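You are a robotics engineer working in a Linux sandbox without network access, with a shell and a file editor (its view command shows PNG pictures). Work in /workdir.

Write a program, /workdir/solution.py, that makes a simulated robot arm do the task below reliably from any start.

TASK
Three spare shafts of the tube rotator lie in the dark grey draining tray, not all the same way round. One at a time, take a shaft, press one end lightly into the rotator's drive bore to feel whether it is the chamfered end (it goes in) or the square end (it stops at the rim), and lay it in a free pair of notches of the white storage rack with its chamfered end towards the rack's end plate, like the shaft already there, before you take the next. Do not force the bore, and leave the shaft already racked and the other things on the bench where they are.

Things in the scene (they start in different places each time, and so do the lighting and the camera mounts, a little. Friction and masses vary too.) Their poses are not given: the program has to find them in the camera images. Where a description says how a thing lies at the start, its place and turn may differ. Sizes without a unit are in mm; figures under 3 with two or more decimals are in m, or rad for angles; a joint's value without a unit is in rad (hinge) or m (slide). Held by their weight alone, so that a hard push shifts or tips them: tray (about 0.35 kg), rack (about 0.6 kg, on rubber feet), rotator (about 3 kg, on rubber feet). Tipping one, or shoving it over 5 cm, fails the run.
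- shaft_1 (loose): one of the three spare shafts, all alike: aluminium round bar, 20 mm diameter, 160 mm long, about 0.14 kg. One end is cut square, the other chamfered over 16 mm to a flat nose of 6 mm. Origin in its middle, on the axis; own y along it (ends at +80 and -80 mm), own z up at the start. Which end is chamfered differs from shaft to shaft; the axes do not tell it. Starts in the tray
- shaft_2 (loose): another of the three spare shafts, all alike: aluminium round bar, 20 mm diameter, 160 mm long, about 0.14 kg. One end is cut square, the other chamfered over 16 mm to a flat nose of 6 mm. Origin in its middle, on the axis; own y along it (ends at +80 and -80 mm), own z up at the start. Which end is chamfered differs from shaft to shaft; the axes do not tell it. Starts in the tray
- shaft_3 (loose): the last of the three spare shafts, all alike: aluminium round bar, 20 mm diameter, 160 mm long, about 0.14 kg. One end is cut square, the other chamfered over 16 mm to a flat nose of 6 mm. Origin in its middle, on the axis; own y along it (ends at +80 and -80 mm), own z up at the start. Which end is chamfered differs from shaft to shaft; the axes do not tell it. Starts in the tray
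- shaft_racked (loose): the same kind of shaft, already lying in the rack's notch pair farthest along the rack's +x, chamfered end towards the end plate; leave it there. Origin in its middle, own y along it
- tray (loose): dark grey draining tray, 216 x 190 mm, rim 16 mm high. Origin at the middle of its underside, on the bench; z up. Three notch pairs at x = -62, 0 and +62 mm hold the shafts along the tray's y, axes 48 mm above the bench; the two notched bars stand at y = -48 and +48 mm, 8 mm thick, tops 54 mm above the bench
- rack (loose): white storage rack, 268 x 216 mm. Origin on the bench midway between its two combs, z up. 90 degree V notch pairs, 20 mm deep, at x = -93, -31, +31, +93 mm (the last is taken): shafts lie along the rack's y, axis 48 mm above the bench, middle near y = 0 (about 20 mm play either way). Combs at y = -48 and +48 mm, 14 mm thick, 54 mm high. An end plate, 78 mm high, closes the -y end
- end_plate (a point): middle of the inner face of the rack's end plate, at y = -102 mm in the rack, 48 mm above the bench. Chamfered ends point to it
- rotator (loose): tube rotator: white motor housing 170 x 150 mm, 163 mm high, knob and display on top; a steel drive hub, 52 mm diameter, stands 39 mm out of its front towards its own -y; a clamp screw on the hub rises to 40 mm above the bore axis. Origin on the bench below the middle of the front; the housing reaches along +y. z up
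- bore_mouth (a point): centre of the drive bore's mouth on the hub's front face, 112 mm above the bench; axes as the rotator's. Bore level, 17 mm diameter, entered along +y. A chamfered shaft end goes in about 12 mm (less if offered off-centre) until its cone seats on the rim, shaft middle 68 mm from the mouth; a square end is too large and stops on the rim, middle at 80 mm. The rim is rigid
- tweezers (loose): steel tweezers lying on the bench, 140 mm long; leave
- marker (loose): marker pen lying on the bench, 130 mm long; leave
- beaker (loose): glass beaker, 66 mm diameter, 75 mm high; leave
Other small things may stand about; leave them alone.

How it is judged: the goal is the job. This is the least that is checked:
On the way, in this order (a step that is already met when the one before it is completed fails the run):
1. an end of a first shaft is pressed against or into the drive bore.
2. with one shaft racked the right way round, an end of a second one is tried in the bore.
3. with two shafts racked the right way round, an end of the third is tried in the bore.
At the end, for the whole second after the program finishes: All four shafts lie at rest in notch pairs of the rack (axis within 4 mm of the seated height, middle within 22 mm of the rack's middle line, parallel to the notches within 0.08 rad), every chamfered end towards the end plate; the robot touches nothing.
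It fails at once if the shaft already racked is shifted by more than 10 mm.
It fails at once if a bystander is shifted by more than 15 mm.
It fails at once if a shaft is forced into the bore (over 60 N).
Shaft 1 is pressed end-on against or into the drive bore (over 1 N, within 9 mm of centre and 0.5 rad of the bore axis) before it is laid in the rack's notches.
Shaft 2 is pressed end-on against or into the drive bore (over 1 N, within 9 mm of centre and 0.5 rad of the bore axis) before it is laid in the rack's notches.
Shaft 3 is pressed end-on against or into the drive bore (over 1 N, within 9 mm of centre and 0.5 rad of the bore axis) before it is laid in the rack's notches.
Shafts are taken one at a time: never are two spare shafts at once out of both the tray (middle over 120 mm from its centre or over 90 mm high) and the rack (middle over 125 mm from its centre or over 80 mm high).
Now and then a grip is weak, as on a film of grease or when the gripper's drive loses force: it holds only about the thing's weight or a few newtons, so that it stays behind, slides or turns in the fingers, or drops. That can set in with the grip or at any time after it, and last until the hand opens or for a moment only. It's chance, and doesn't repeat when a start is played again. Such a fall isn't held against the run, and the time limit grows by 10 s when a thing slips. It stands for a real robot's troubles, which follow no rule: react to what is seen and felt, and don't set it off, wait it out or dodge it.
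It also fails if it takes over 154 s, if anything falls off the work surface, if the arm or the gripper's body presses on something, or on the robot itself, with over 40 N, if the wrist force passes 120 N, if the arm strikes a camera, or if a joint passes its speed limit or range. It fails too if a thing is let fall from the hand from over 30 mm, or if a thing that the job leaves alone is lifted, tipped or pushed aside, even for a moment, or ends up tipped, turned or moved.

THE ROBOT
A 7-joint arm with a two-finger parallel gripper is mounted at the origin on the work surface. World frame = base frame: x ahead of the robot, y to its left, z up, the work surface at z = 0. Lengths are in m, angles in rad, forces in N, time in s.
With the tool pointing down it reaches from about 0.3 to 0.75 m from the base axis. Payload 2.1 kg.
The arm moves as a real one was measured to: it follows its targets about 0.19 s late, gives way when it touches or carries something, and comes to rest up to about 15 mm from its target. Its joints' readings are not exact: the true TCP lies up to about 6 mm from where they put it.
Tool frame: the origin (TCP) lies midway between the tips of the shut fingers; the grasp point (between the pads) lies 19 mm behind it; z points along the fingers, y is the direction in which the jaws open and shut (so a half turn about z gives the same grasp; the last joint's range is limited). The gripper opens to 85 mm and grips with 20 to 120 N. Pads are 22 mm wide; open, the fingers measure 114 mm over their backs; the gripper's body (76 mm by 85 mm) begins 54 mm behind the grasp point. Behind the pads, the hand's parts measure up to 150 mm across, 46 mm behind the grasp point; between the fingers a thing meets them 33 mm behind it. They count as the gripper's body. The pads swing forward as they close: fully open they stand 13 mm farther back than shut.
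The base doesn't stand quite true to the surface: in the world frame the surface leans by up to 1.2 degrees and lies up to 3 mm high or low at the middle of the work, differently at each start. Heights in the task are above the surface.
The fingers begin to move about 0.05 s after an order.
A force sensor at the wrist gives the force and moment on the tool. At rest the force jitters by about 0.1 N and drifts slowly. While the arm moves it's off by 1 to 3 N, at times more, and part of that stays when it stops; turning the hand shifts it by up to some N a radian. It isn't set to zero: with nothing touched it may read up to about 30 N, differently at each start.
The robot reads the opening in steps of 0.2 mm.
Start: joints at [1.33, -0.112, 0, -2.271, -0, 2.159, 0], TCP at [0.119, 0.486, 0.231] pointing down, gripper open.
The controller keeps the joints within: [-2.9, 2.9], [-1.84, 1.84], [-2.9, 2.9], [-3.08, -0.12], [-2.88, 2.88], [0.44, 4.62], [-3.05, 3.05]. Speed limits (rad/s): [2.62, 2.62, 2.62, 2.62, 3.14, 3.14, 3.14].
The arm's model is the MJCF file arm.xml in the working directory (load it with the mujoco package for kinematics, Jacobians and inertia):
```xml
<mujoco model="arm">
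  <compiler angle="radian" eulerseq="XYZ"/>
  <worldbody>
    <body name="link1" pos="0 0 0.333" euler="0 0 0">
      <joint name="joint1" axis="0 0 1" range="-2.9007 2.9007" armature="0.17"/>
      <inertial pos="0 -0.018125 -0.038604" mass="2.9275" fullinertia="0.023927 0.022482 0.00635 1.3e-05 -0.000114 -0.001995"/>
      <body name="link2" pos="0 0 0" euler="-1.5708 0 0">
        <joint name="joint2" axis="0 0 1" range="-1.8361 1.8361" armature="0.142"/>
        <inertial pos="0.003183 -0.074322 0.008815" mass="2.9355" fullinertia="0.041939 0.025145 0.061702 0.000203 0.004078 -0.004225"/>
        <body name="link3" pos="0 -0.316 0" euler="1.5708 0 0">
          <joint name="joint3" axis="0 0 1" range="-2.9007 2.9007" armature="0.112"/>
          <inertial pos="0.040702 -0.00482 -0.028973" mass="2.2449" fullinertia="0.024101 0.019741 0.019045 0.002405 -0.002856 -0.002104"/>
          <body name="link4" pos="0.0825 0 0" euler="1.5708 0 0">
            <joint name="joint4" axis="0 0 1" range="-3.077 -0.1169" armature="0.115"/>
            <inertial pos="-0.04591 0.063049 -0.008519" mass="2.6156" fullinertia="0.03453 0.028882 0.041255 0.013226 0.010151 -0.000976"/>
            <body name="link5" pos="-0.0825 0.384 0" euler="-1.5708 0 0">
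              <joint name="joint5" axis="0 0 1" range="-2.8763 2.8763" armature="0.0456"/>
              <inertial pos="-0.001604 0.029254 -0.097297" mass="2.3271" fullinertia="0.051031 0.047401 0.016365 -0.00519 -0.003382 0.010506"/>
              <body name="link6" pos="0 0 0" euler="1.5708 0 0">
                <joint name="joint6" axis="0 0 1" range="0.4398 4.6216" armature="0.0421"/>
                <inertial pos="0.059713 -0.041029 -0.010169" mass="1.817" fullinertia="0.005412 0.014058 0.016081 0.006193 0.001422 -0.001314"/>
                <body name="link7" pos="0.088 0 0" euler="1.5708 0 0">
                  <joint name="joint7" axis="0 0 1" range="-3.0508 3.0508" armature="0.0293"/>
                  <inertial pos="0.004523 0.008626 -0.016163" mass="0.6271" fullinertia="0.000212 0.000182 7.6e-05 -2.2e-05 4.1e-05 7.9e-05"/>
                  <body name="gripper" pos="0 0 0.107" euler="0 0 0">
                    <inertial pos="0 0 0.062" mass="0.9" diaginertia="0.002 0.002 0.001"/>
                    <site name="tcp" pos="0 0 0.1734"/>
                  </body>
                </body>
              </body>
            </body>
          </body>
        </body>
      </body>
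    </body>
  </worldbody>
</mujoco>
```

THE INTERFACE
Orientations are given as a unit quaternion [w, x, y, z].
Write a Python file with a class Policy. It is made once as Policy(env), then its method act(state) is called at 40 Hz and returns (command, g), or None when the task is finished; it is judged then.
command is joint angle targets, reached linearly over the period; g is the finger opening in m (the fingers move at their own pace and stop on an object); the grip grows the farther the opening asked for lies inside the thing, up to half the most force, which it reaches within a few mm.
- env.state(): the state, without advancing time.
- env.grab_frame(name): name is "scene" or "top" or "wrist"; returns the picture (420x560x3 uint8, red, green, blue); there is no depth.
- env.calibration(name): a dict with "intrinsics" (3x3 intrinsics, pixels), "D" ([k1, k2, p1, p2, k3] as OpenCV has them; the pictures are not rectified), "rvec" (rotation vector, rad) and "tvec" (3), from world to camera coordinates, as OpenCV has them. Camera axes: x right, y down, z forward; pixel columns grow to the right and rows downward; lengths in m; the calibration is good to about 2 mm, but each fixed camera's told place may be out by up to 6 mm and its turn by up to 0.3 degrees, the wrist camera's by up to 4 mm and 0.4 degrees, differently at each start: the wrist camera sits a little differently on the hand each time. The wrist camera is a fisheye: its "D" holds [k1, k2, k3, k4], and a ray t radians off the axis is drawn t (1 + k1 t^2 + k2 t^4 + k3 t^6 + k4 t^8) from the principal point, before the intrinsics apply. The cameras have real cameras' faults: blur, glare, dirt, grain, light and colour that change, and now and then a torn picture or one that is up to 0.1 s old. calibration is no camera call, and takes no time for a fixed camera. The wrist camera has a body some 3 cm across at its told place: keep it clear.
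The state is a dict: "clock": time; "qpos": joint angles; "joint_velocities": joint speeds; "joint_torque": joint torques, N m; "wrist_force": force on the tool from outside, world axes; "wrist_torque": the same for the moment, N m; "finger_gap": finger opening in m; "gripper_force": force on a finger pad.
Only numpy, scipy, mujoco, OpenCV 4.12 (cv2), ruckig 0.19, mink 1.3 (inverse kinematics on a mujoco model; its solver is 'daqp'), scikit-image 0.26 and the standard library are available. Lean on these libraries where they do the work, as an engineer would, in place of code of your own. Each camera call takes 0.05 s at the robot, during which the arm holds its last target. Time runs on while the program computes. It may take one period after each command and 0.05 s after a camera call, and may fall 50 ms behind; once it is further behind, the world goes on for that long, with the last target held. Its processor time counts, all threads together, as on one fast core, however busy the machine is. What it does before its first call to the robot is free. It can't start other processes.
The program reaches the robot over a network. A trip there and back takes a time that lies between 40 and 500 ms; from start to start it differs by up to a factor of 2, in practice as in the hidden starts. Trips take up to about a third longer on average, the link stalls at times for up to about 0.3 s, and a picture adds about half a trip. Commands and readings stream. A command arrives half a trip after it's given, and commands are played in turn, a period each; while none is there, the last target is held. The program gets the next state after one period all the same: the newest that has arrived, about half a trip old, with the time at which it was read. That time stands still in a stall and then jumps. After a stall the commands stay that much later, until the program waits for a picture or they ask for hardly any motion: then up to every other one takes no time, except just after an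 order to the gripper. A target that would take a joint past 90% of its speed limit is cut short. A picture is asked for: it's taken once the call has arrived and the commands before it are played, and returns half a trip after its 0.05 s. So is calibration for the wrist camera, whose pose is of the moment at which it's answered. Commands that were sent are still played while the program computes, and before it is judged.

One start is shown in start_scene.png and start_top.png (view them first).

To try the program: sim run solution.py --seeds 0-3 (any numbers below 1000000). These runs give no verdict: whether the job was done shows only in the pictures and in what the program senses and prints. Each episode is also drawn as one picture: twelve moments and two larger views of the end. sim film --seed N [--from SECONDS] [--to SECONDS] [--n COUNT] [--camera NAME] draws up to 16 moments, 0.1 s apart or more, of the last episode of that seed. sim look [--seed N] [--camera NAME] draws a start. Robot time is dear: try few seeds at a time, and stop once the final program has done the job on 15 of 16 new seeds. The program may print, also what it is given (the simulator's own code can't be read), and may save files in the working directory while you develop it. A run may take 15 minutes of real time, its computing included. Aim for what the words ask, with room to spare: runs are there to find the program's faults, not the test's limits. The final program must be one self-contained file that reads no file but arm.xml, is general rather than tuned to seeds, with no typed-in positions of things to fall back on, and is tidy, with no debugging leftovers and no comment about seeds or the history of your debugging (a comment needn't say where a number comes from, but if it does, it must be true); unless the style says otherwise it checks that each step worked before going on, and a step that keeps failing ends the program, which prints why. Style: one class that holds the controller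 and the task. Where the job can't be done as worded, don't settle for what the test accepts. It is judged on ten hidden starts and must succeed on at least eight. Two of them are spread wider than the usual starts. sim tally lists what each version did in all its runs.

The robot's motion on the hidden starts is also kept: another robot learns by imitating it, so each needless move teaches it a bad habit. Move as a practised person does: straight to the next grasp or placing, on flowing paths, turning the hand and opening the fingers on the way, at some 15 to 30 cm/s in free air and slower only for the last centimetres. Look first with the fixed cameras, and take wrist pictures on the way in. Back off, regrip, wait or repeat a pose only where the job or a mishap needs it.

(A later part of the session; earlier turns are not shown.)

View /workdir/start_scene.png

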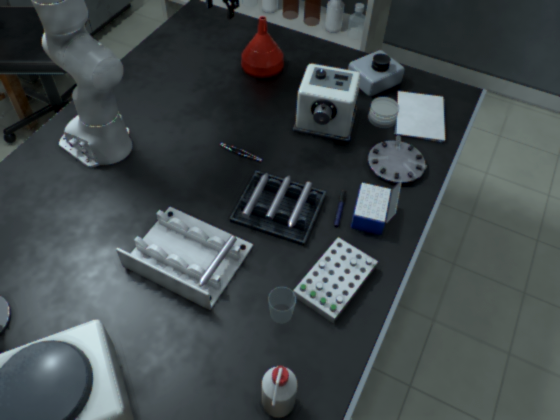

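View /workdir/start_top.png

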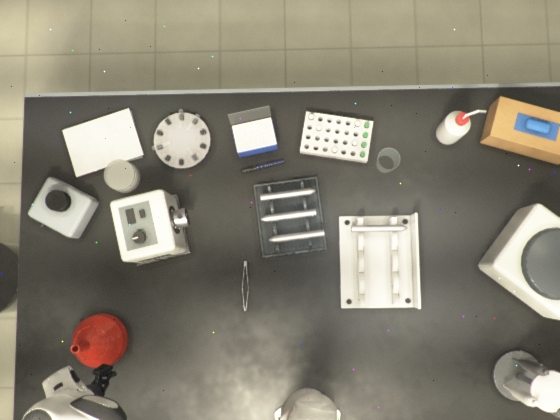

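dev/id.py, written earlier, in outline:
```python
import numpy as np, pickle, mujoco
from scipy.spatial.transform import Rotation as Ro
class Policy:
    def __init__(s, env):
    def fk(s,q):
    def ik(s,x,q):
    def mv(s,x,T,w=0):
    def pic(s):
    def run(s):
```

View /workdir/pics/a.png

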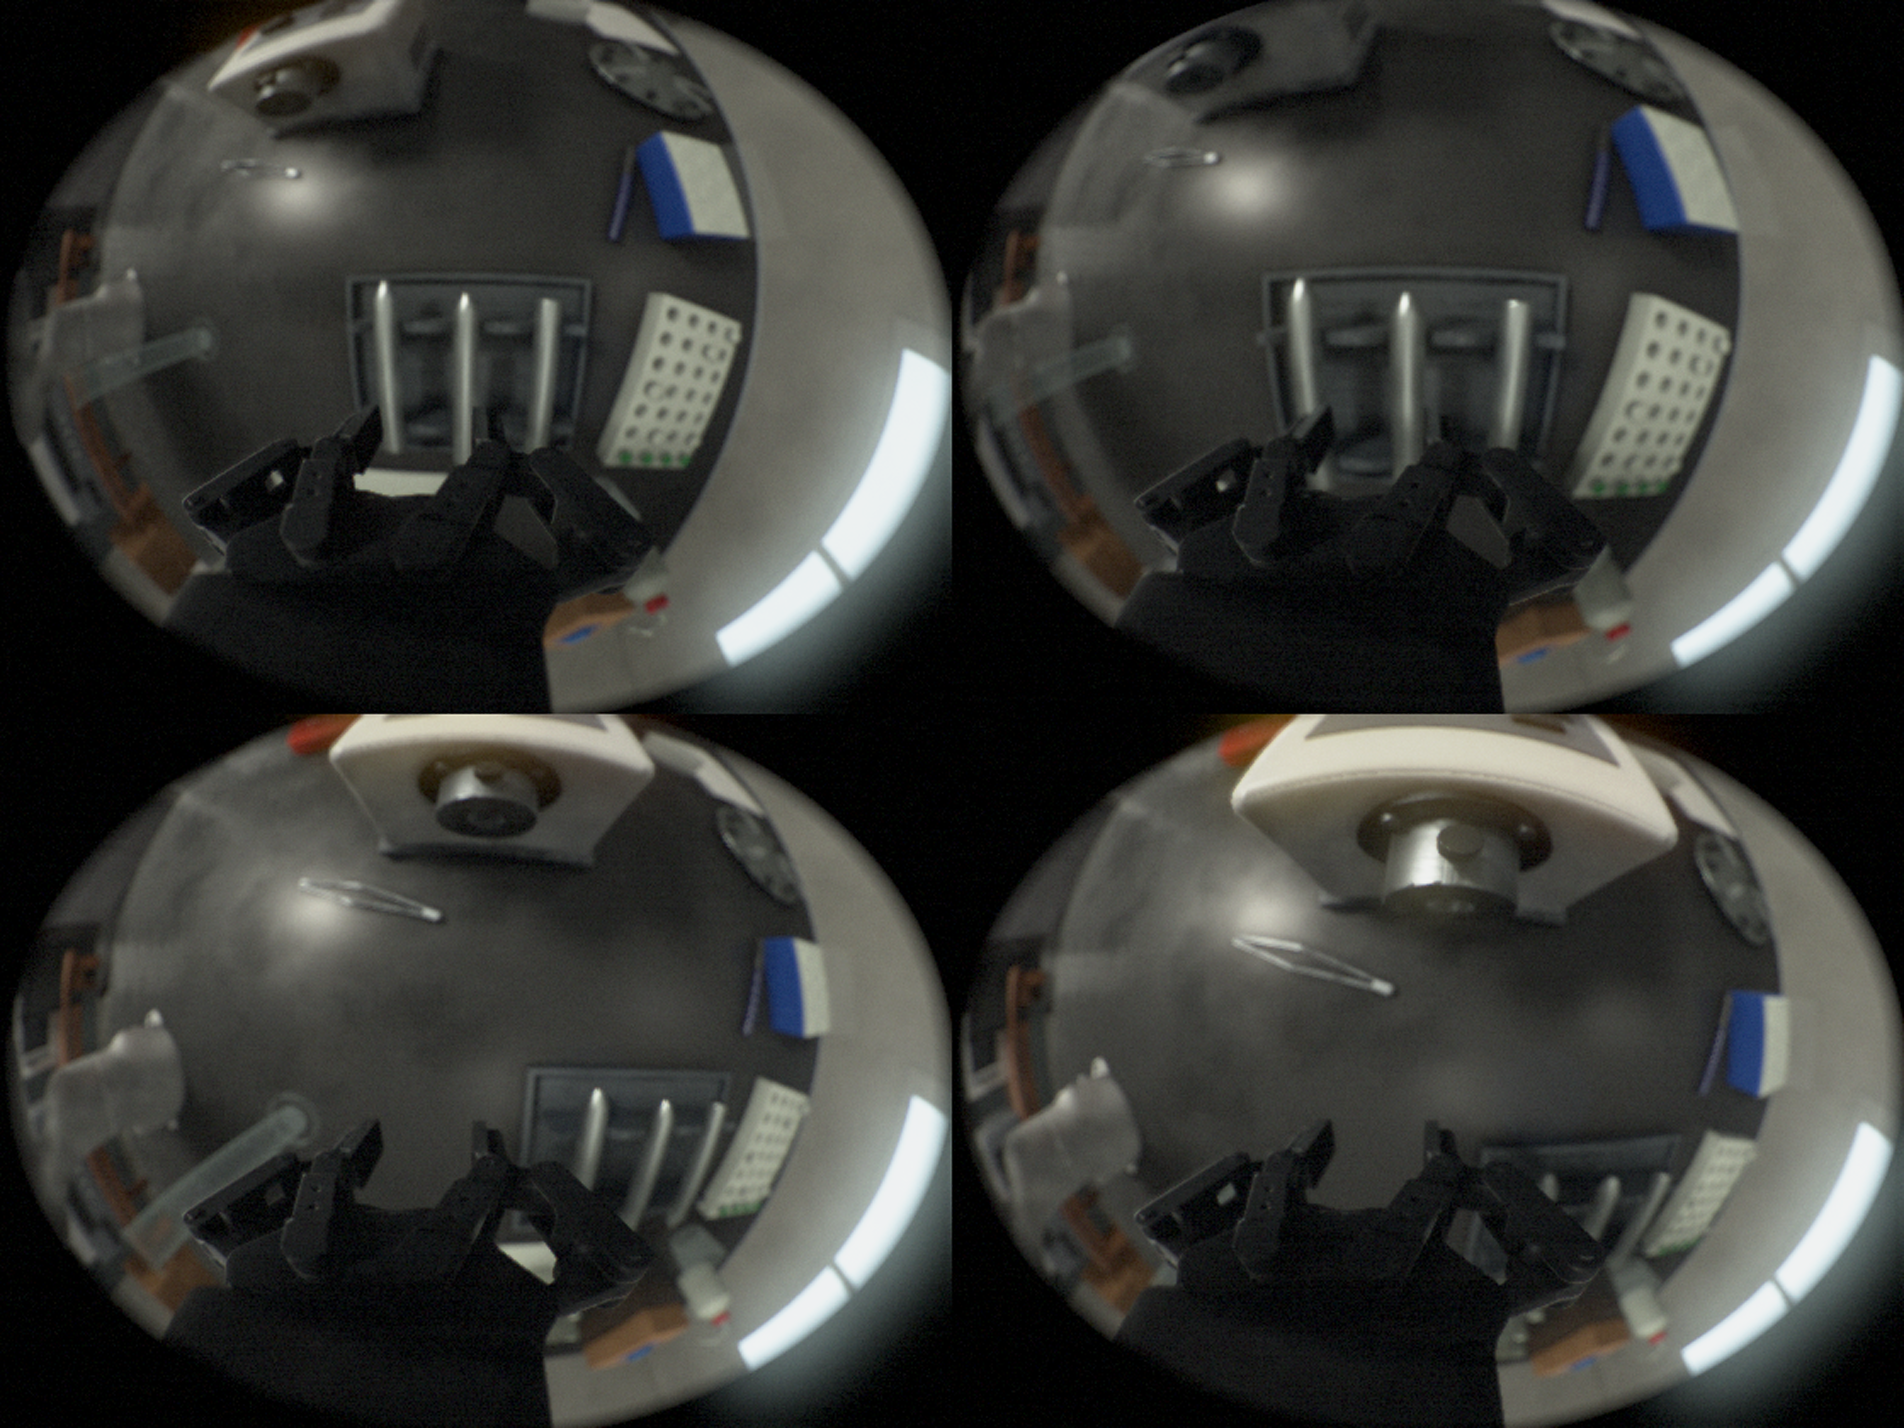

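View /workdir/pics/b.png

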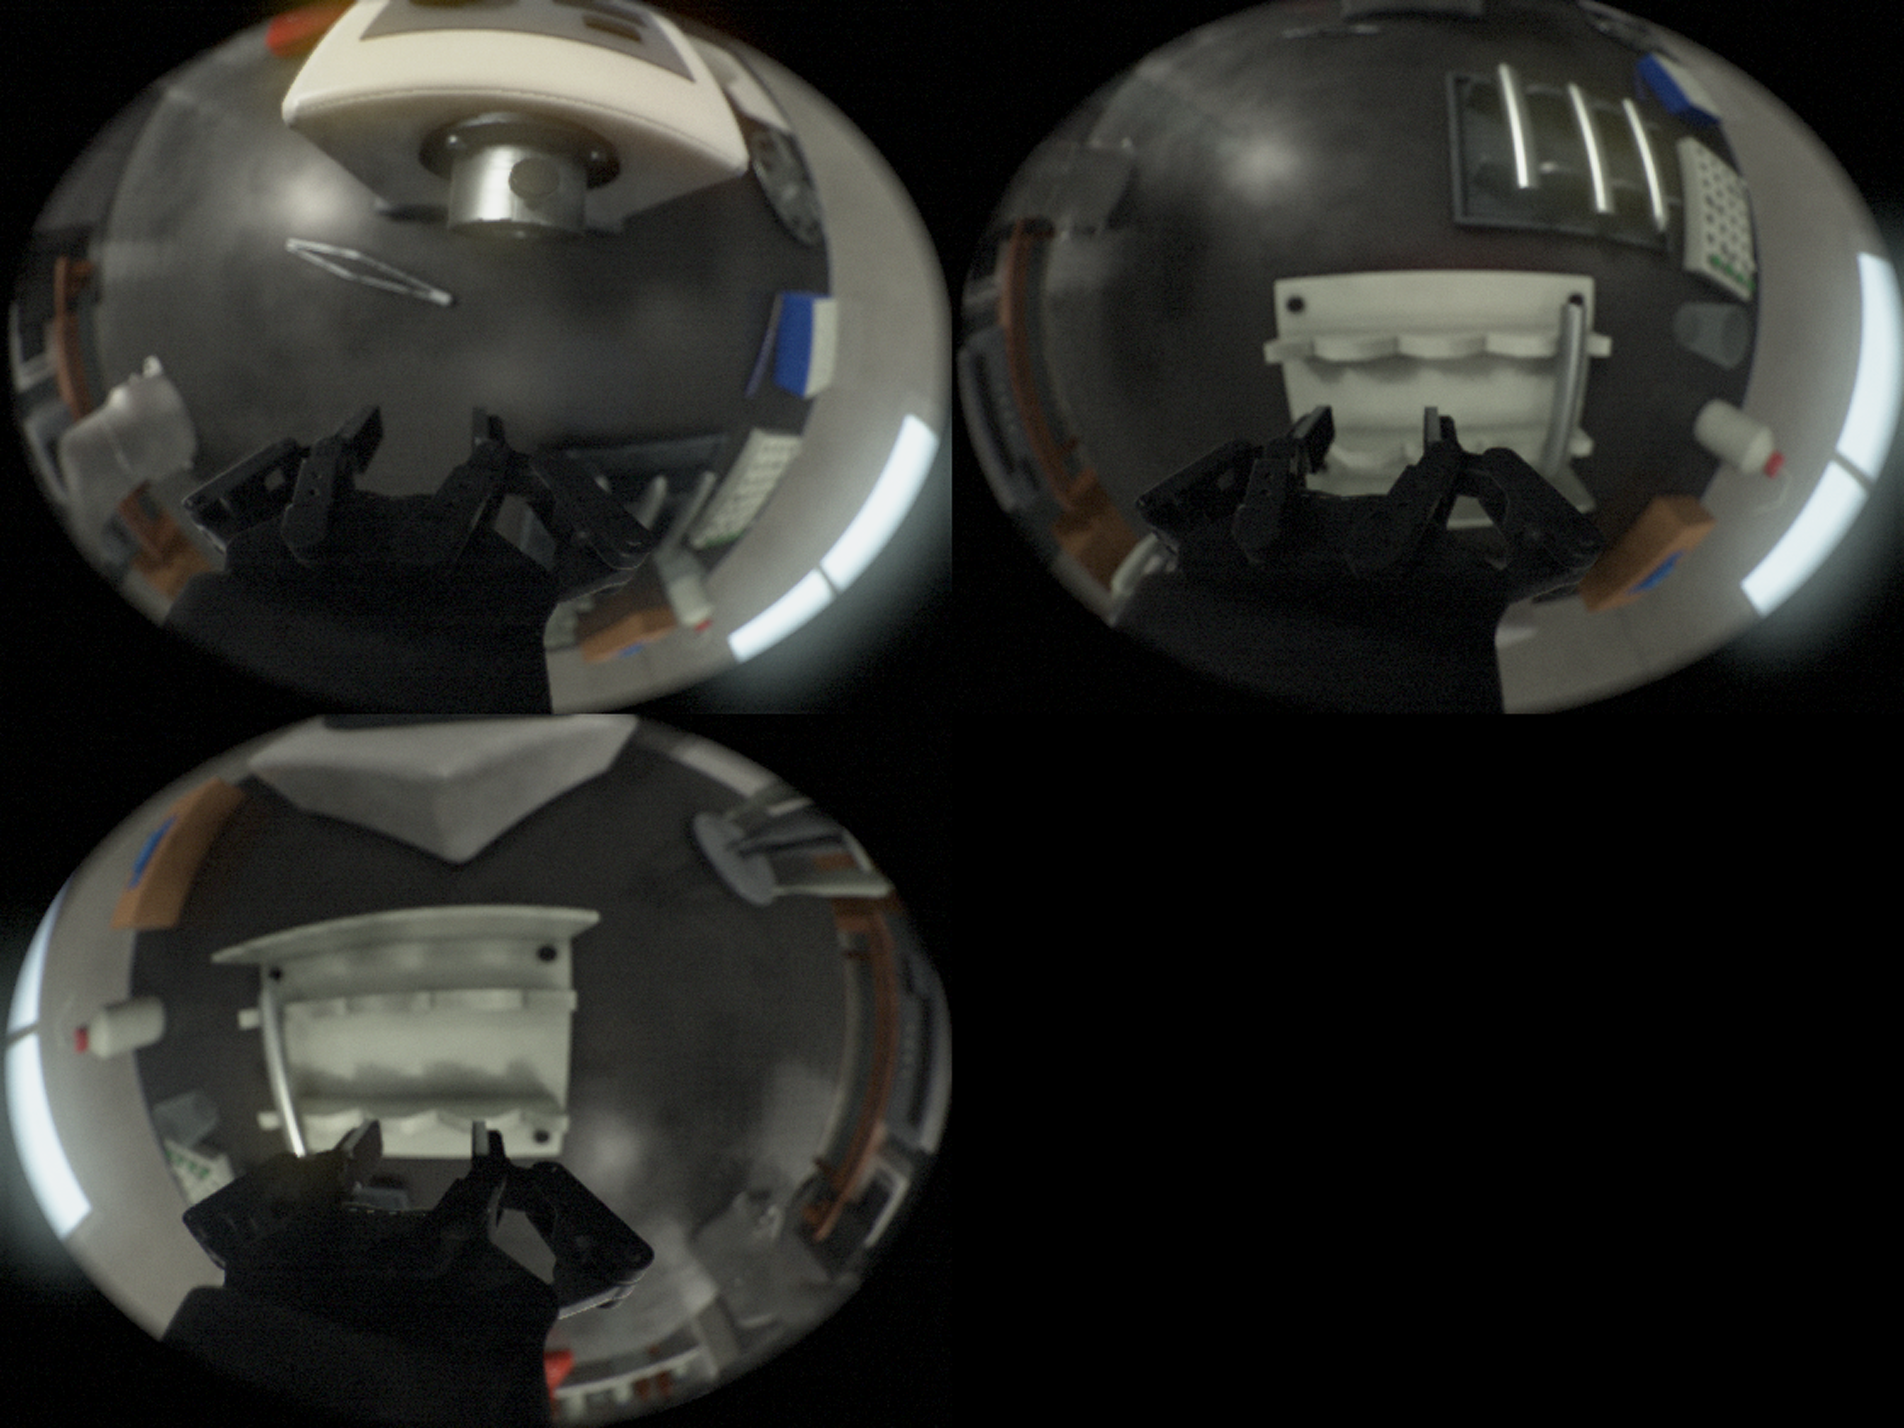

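```bash
cd /workdir; cat > dev/pid2.py <<'E'
import numpy as np,pickle,cv2,sys,mujoco
sys.path.insert(0,'dev')
from id import Policy
P=Policy(None)
log,pics=pickle.load(open('data/id.pkl','rb'))
np.set_printoptions(precision=2,suppress=True,linewidth=200)
def grav(q):
    P.d.qpos[:]=q;P.d.qvel[:]=0;mujoco.mj_forward(P.m,P.d);return P.d.qfrc_bias.copy()
for i in list(range(200,330,5))+list(range(500,1080,15)):
    st,q=log[i];print(i,'%.3f'%st['clock'],(log[i-28][1]-st['qpos'])*1e3,st['joint_torque']-grav(st['qpos']),st['joint_velocities']*100)
print(np.array([l[0]['clock'] for l in log[180:270]]))
for p in pics: print(p[1]['clock'],log[p[3]-1][0]['clock'],log[p[3]][0]['clock'])
E
python dev/pid2.py
```

```text
200 4.692 [-23.75  48.77  14.27  54.98  -0.02   5.38  61.98] [ 0.24 -0.42  1.18  1.41  0.17  0.76  0.37] [-10.39  22.37  -0.03  21.59   0.02  -0.06  24.24]
205 4.867 [-13.69  22.92  14.25  29.67  -0.02   5.31  34.58] [-0.01 -0.29  1.05  1.44  0.2   0.67  0.37] [-3.21 10.45  0.04 10.48  0.05  0.18 11.1 ]
210 4.992 [-11.92  14.24  14.27  20.69  -0.01   5.32  24.95] [-0.32 -0.04  0.85  1.48  0.21  0.61  0.39] [ 0.02  4.05 -0.07  4.43 -0.01  0.03  5.06]
215 5.100 [-11.9   11.9   14.14  17.8   -0.02   5.33  21.18] [-0.38  0.24  0.79  1.5   0.21  0.59  0.4 ] [ 0.03  0.6  -0.01  1.28 -0.05 -0.    2.07]
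220 5.225 [-11.92  11.73  14.11  16.98  -0.01   5.32  19.61] [-0.36  0.37  0.8   1.47  0.21  0.57  0.4 ] [ 0.07 -0.02 -0.04  0.34  0.05 -0.09  0.61]
225 5.367 [-11.92  11.73  14.1   16.71  -0.01   5.33  19.04] [-0.36  0.36  0.8   1.5   0.21  0.58  0.41] [ 0.08  0.   -0.12  0.11 -0.    0.02  0.17]
230 6.975 [-11.92  11.74  14.09  16.71  -0.02   5.32  18.8 ] [-0.38  0.37  0.79  1.51  0.2   0.58  0.4 ] [ 0.03 -0.05  0.03 -0.05  0.03  0.04  0.04]
235 7.092 [-11.92  11.72  14.1   16.7   -0.02   5.31  18.8 ] [-0.36  0.36  0.8   1.5   0.21  0.59  0.42] [-0.04  0.05 -0.02 -0.04  0.03  0.03 -0.  ]
240 7.217 [-11.93  11.73  14.08  16.71  -0.01   5.32  18.81] [-0.38  0.35  0.78  1.51  0.22  0.57  0.4 ] [-0.07 -0.13 -0.01  0.08 -0.05 -0.    0.02]
245 7.408 [-11.93  11.74  14.1   16.71  -0.01   5.32  18.81] [-0.37  0.37  0.78  1.5   0.2   0.59  0.41] [-0.   -0.1  -0.02 -0.06  0.02  0.01 -0.05]
250 7.542 [-11.92  11.73  14.1   16.7   -0.02   5.33  18.81] [-0.36  0.36  0.79  1.51  0.2   0.57  0.4 ] [-0.07 -0.08  0.02 -0.14  0.04  0.09  0.07]
255 7.667 [-11.91  11.73  14.09  16.71  -0.     5.3   18.8 ] [-0.37  0.36  0.78  1.51  0.2   0.6   0.4 ] [-0.01  0.03  0.12  0.1  -0.12  0.06  0.04]
260 7.800 [-11.93  13.19  14.1   15.98  -0.01   7.5   18.8 ] [-0.36  0.53  0.79  1.38  0.21  0.59  0.41] [-0.05 -0.05  0.08  0.03 -0.03  0.01 -0.08]
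265 7.925 [-11.93  20.28  14.09  12.13  -0.02  19.39  18.77] [-0.38  1.2   0.79  0.84  0.2   0.8   0.4 ] [-0.04  2.08 -0.03 -0.06  0.02  0.07  0.01]
270 8.000 [-11.93  33.83  14.1    5.21   0.    41.1   18.75] [-0.4   1.64  0.77  0.31  0.22  0.86  0.4 ] [ 0.1   5.55 -0.02  0.07 -0.03  4.7   0.04]
275 8.042 [-11.92  53.24  14.1   -2.59  -0.    68.46  18.71] [-0.39  1.87  0.78 -0.05  0.2   0.83  0.39] [-0.02  7.98 -0.06  0.04 -0.11  8.06  0.02]
280 8.167 [-11.92  61.2   14.1   -8.99  -0.02  82.37  18.63] [-0.38  1.87  0.77 -0.83  0.22  0.8   0.41] [-0.05 16.5   0.03 -0.11  0.06 16.61  0.08]
285 8.250 [-11.93  64.02  14.11 -12.71  -0.02  88.97  18.61] [-0.39  1.4   0.78 -0.89  0.22  0.81  0.41] [ 0.03 20.64  0.12 -0.78  0.12 21.04  0.13]
290 8.350 [-11.93  51.9   14.1  -12.67  -0.02  77.62  18.57] [-0.39  0.53  0.78 -0.49  0.23  0.84  0.4 ] [-0.07 22.32 -0.   -2.41 -0.02 23.41  0.13]
295 8.475 [-11.92  26.94  14.1   -9.96  -0.01  52.17  18.57] [-0.38 -0.55  0.79  0.12  0.22  0.89  0.4 ] [ 0.03 19.77  0.01 -1.86  0.03 19.45 -0.03]
300 8.783 [-11.92  -4.66  14.09  -8.99  -0.02  23.1   18.47] [-0.37 -0.43  0.8   0.36  0.23  0.89  0.4 ] [-0.06  0.52 -0.    0.08  0.06  0.91  0.26]
305 8.908 [-11.92  -4.69  14.09  -8.99  -0.01  22.32  18.43] [-0.37 -0.27  0.79  0.27  0.24  0.84  0.4 ] [ 0.15  0.03 -0.03  0.    0.04  0.72  0.08]
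310 9.050 [-11.92  -4.71  14.09  -9.01  -0.01  22.01  18.42] [-0.36 -0.27  0.78  0.28  0.23  0.85  0.39] [ 0.08 -0.02 -0.01 -0.04  0.08  0.16 -0.21]
315 9.175 [-11.92  -4.71  14.08  -8.99  -0.02  21.93  18.43] [-0.37 -0.29  0.8   0.28  0.23  0.85  0.4 ] [-0.13 -0.13  0.02  0.06 -0.02  0.11  0.03]
320 10.767 [-11.92  -4.69  14.11  -9.    -0.01  21.93  18.44] [-0.36 -0.3   0.79  0.26  0.24  0.85  0.41] [-0.04 -0.03  0.08  0.08  0.04 -0.   -0.04]
325 10.892 [-11.93  -4.69  14.09  -8.99  -0.01  21.94  18.41] [-0.37 -0.28  0.8   0.27  0.23  0.86  0.4 ] [-0.08 -0.08  0.07  0.01 -0.02  0.05  0.11]
500 16.767 [ 7.99  4.34 -0.33 -2.14 -0.01 23.69 22.4 ] [0.56 0.32 0.23 0.51 0.16 0.91 0.4 ] [ 0.07 -0.05  0.13 -0.05 -0.01  0.19  0.31]
515 18.750 [ 7.98  4.36 -0.33 -2.16 -0.02 23.37 22.1 ] [0.56 0.33 0.22 0.52 0.16 0.9  0.42] [-0.02  0.06 -0.02  0.03 -0.07  0.04 -0.01]
530 19.183 [ 7.98  4.34 -0.34 -2.16 -0.02 23.37 22.09] [0.56 0.32 0.22 0.52 0.16 0.91 0.41] [ 0.   -0.01  0.04  0.03 -0.01 -0.08 -0.07]
545 19.533 [ 8.16  4.38 -0.32 -2.11 -0.02 23.34 22.25] [0.59 0.32 0.23 0.53 0.16 0.91 0.4 ] [ 0.07  0.03 -0.03 -0.09 -0.02  0.02  0.04]
560 19.900 [13.03  5.42 -0.33 -0.87 -0.   23.05 26.13] [1.01 0.35 0.52 0.61 0.13 0.9  0.41] [ 1.07  0.   -0.06  0.06 -0.02  0.03  1.19]
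575 20.242 [16.77  8.19 -0.33  2.43 -0.01 22.04 29.9 ] [0.9  0.41 0.47 0.79 0.13 0.91 0.41] [ 3.86  0.06  0.09 -0.07  0.1   0.19  3.89]
590 20.567 [19.01 11.68 -0.32  6.63 -0.01 20.72 32.26] [0.87 0.48 0.45 1.01 0.14 0.91 0.41] [ 4.16 -0.    0.   -0.05  0.04  0.23  4.16]
605 21.058 [12.11 13.55 -0.32  9.44 -0.02 19.05 25.4 ] [0.81 0.53 0.39 1.32 0.14 0.91 0.4 ] [2.11 0.18 0.13 0.02 0.11 0.15 2.09]
620 21.425 [10.72 13.67 -0.34  9.99 -0.   18.57 23.82] [0.86 0.52 0.4  1.36 0.14 0.9  0.39] [ 0.1  -0.01  0.01 -0.06  0.04  0.03  0.07]
635 21.608 [10.73 13.64 -0.33 10.01 -0.01 18.55 23.78] [0.86 0.54 0.41 1.35 0.14 0.91 0.41] [-0.05 -0.08  0.02  0.04 -0.04  0.06 -0.03]
650 22.108 [10.71 13.64 -0.33  9.98 -0.01 18.55 23.76] [0.86 0.54 0.4  1.36 0.14 0.92 0.41] [ 0.04 -0.05  0.02  0.03 -0.1   0.03  0.03]
665 22.500 [10.59 14.35 -0.32 10.83 -0.   18.42 23.63] [0.87 0.53 0.41 1.36 0.14 0.9  0.41] [ 0.03 -0.05  0.01  0.06  0.04  0.02 -0.01]
680 22.875 [ 7.97 26.54 -0.33 25.48 -0.01 15.35 21.02] [0.73 0.6  0.32 1.58 0.14 0.9  0.38] [ 0.01  1.48 -0.01  2.1  -0.05 -0.06 -0.04]
695 23.250 [ 5.79 24.94 -0.33 23.31 -0.01 12.81 18.82] [0.38 0.55 0.12 1.4  0.14 0.76 0.38] [-0.06  4.59  0.05  4.95  0.12 -0.02  0.07]
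710 23.658 [ 5.73 13.79 -0.32 12.59 -0.02 12.75 18.78] [0.35 0.44 0.09 1.43 0.15 0.76 0.34] [ 0.    0.63  0.11  0.5  -0.07  0.06  0.13]
725 24.000 [ 5.74 13.39 -0.33 12.34 -0.   12.76 18.79] [0.35 0.5  0.08 1.46 0.15 0.76 0.35] [ 0.01 -0.06 -0.04  0.05 -0.03 -0.   -0.05]
740 24.383 [ 5.73 13.4  -0.33 12.32 -0.03 12.76 18.79] [0.34 0.49 0.09 1.46 0.15 0.74 0.35] [ 0.03 -0.07  0.07  0.03  0.11  0.05  0.09]
755 24.800 [ 6.31 10.43 -0.33  8.71 -0.   13.43 19.34] [0.41 0.44 0.14 1.15 0.15 0.72 0.35] [-0.04 -0.04 -0.05 -0.03 -0.    0.02 -0.06]
770 25.150 [ 8.66 -1.73 -0.32 -6.15 -0.01 16.12 21.69] [0.63 0.23 0.26 0.22 0.15 0.59 0.36] [0.02 0.05 0.1  0.09 0.03 0.02 0.01]
785 25.533 [ 12.04 -19.42  -0.32 -24.95  -0.02  19.71  25.09] [ 0.88 -0.38  0.42 -0.3   0.13  0.61  0.4 ] [ 0.07  0.   -0.03 -1.44 -0.02 -0.04  0.16]
800 25.925 [ 12.24 -33.51  -0.35 -33.44  -0.01  22.33  25.34] [ 0.88 -1.51  0.41 -0.35  0.14  0.84  0.4 ] [ 0.86  0.01  0.02 -2.45 -0.1  -0.    0.82]
815 26.217 [ 11.38 -35.88  -0.32 -32.43  -0.03  23.16  24.44] [ 0.87 -1.62  0.42 -0.34  0.14  0.89  0.41] [ 0.36 -1.81 -0.06 -2.02  0.01 -0.03  0.44]
830 26.675 [ 10.87 -30.52  -0.32 -27.55  -0.02  23.16  23.86] [ 0.88 -1.51  0.41 -0.4   0.15  0.88  0.4 ] [-0.07 -0.09 -0.1  -0.1  -0.02  0.01  0.06]
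845 27.050 [ 10.87 -30.45  -0.33 -27.49  -0.02  23.17  23.85] [ 0.88 -1.54  0.42 -0.41  0.13  0.89  0.4 ] [-0.04  0.13  0.03 -0.11 -0.07 -0.    0.03]
860 27.425 [ 10.89 -30.44  -0.33 -27.48  -0.01  23.17  23.84] [ 0.88 -1.52  0.43 -0.39  0.14  0.88  0.4 ] [-0.04 -0.07  0.04  0.    0.11 -0.09  0.05]
875 27.783 [ 10.88 -32.93  -0.32 -27.    -0.    19.51  23.86] [ 0.87 -1.6   0.42 -0.35  0.13  0.82  0.4 ] [-0.04 -0.67  0.04  0.   -0.02  0.03  0.06]
890 28.117 [ 10.88 -41.45  -0.32 -24.85  -0.02   4.41  23.82] [ 0.89 -1.62  0.43 -0.36  0.14  0.48  0.41] [-0.02 -1.88  0.01 -0.03 -0.02  0.07 -0.06]
905 28.558 [ 10.76 -45.    -0.32 -20.78  -0.02 -17.27  23.86] [ 0.88 -1.55  0.43 -0.39  0.15 -0.36  0.4 ] [ 0.08 -4.32 -0.01 -0.26 -0.04 -0.36 -0.09]
920 28.925 [ 10.7  -41.53  -0.32 -17.65  -0.02 -20.54  23.84] [ 0.89 -1.46  0.4  -0.21  0.15 -0.32  0.4 ] [-0.04 -4.48 -0.05 -0.    0.05 -4.33  0.01]
935 29.250 [ 10.69 -35.11  -0.35 -16.58  -0.   -15.98  23.85] [ 0.89 -1.4   0.41 -0.2   0.14 -0.34  0.41] [-0.01 -2.02 -0.01 -0.02 -0.04 -1.81 -0.06]
950 29.492 [ 10.69 -32.67  -0.32 -16.55  -0.02 -13.81  23.85] [ 0.89 -1.48  0.42 -0.22  0.14 -0.33  0.4 ] [-0.03 -0.27 -0.02  0.    0.07 -0.22 -0.05]
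965 30.050 [ 10.68 -32.6   -0.33 -16.55  -0.02 -13.66  23.86] [ 0.88 -1.5   0.4  -0.21  0.14 -0.34  0.41] [-0.02 -0.06 -0.09 -0.02  0.08 -0.05  0.1 ]
980 30.433 [ 10.68 -32.61  -0.33 -16.56  -0.01 -13.66  23.85] [ 0.88 -1.49  0.42 -0.2   0.15 -0.32  0.39] [ 0.01  0.08  0.06 -0.02 -0.06 -0.05 -0.03]
995 30.792 [ 10.69 -29.64  -0.32 -17.21  -0.01  -9.99  23.84] [ 0.89 -1.13  0.42 -0.44  0.15 -0.26  0.4 ] [ 0.01  0.08  0.01 -0.11  0.01 -0.06 -0.03]
1010 31.142 [ 10.7  -17.29  -0.33 -17.99  -0.02   5.09  23.83] [ 0.88 -0.7   0.42 -0.44  0.15 -0.02  0.4 ] [-0.04  0.01 -0.05 -0.9   0.    0.09 -0.04]
1025 31.483 [ 10.7    0.86  -0.32 -15.98  -0.01  26.76  23.8 ] [ 0.84  0.2   0.39 -0.38  0.14  0.54  0.41] [ 0.   -0.05 -0.05 -1.95 -0.02  0.04  0.03]
1040 31.833 [ 10.69  12.45  -0.33 -12.72  -0.01  41.28  23.68] [ 0.85  0.67  0.38 -0.4   0.14  0.91  0.39] [ 0.02  2.97 -0.01 -0.98 -0.11  3.53  0.02]
1055 32.242 [ 10.69   3.55  -0.34 -11.52   0.    32.46  23.68] [ 0.84  0.39  0.37 -0.31  0.15  0.92  0.4 ] [ 0.09  2.33 -0.01 -0.05 -0.07  2.09  0.  ]
1070 32.542 [ 10.69   0.44  -0.33 -11.53  -0.03  29.74  23.67] [ 0.83  0.46  0.38 -0.31  0.15  0.9   0.41] [ 0.02  0.06  0.02 -0.08  0.   -0.04  0.01]
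[4.25 4.28 4.3  4.33 4.35 4.38 4.4  4.42 4.45 4.47 4.49 4.49 4.49 4.52 4.54 4.57 4.59 4.62 4.64 4.67 4.69 4.72 4.74 4.82 4.84 4.87 4.89 4.92 4.94 4.97 4.99 5.   5.03 5.05 5.08 5.1  5.12 5.15 5.17
 5.2  5.22 5.27 5.29 5.32 5.34 5.37 5.39 5.42 5.44 6.95 6.97 7.   7.02 7.04 7.07 7.09 7.12 7.14 7.17 7.19 7.22 7.24 7.33 7.36 7.38 7.41 7.43 7.46 7.48 7.52 7.54 7.57 7.59 7.62 7.64 7.67 7.69 7.72
 7.74 7.78 7.8  7.83 7.85 7.88 7.9  7.92 7.95 7.97 8.   8.  ]
6.4 5.4167 5.4417
10.05 9.175 9.2
14.275 13.3083 13.3333
17.975 17.0833 17.1083
33.5333 32.5667 32.5917
39.4167 38.2417 38.2417
Traceback (most recent call last):
  File "/workdir/dev/pid2.py", line 12, in <module>
    for p in pics: print(p[1]['clock'],log[p[3]-1][0]['clock'],log[p[3]][0]['clock'])
                                                               ~~~^^^^^^
IndexError: list index out of range
```

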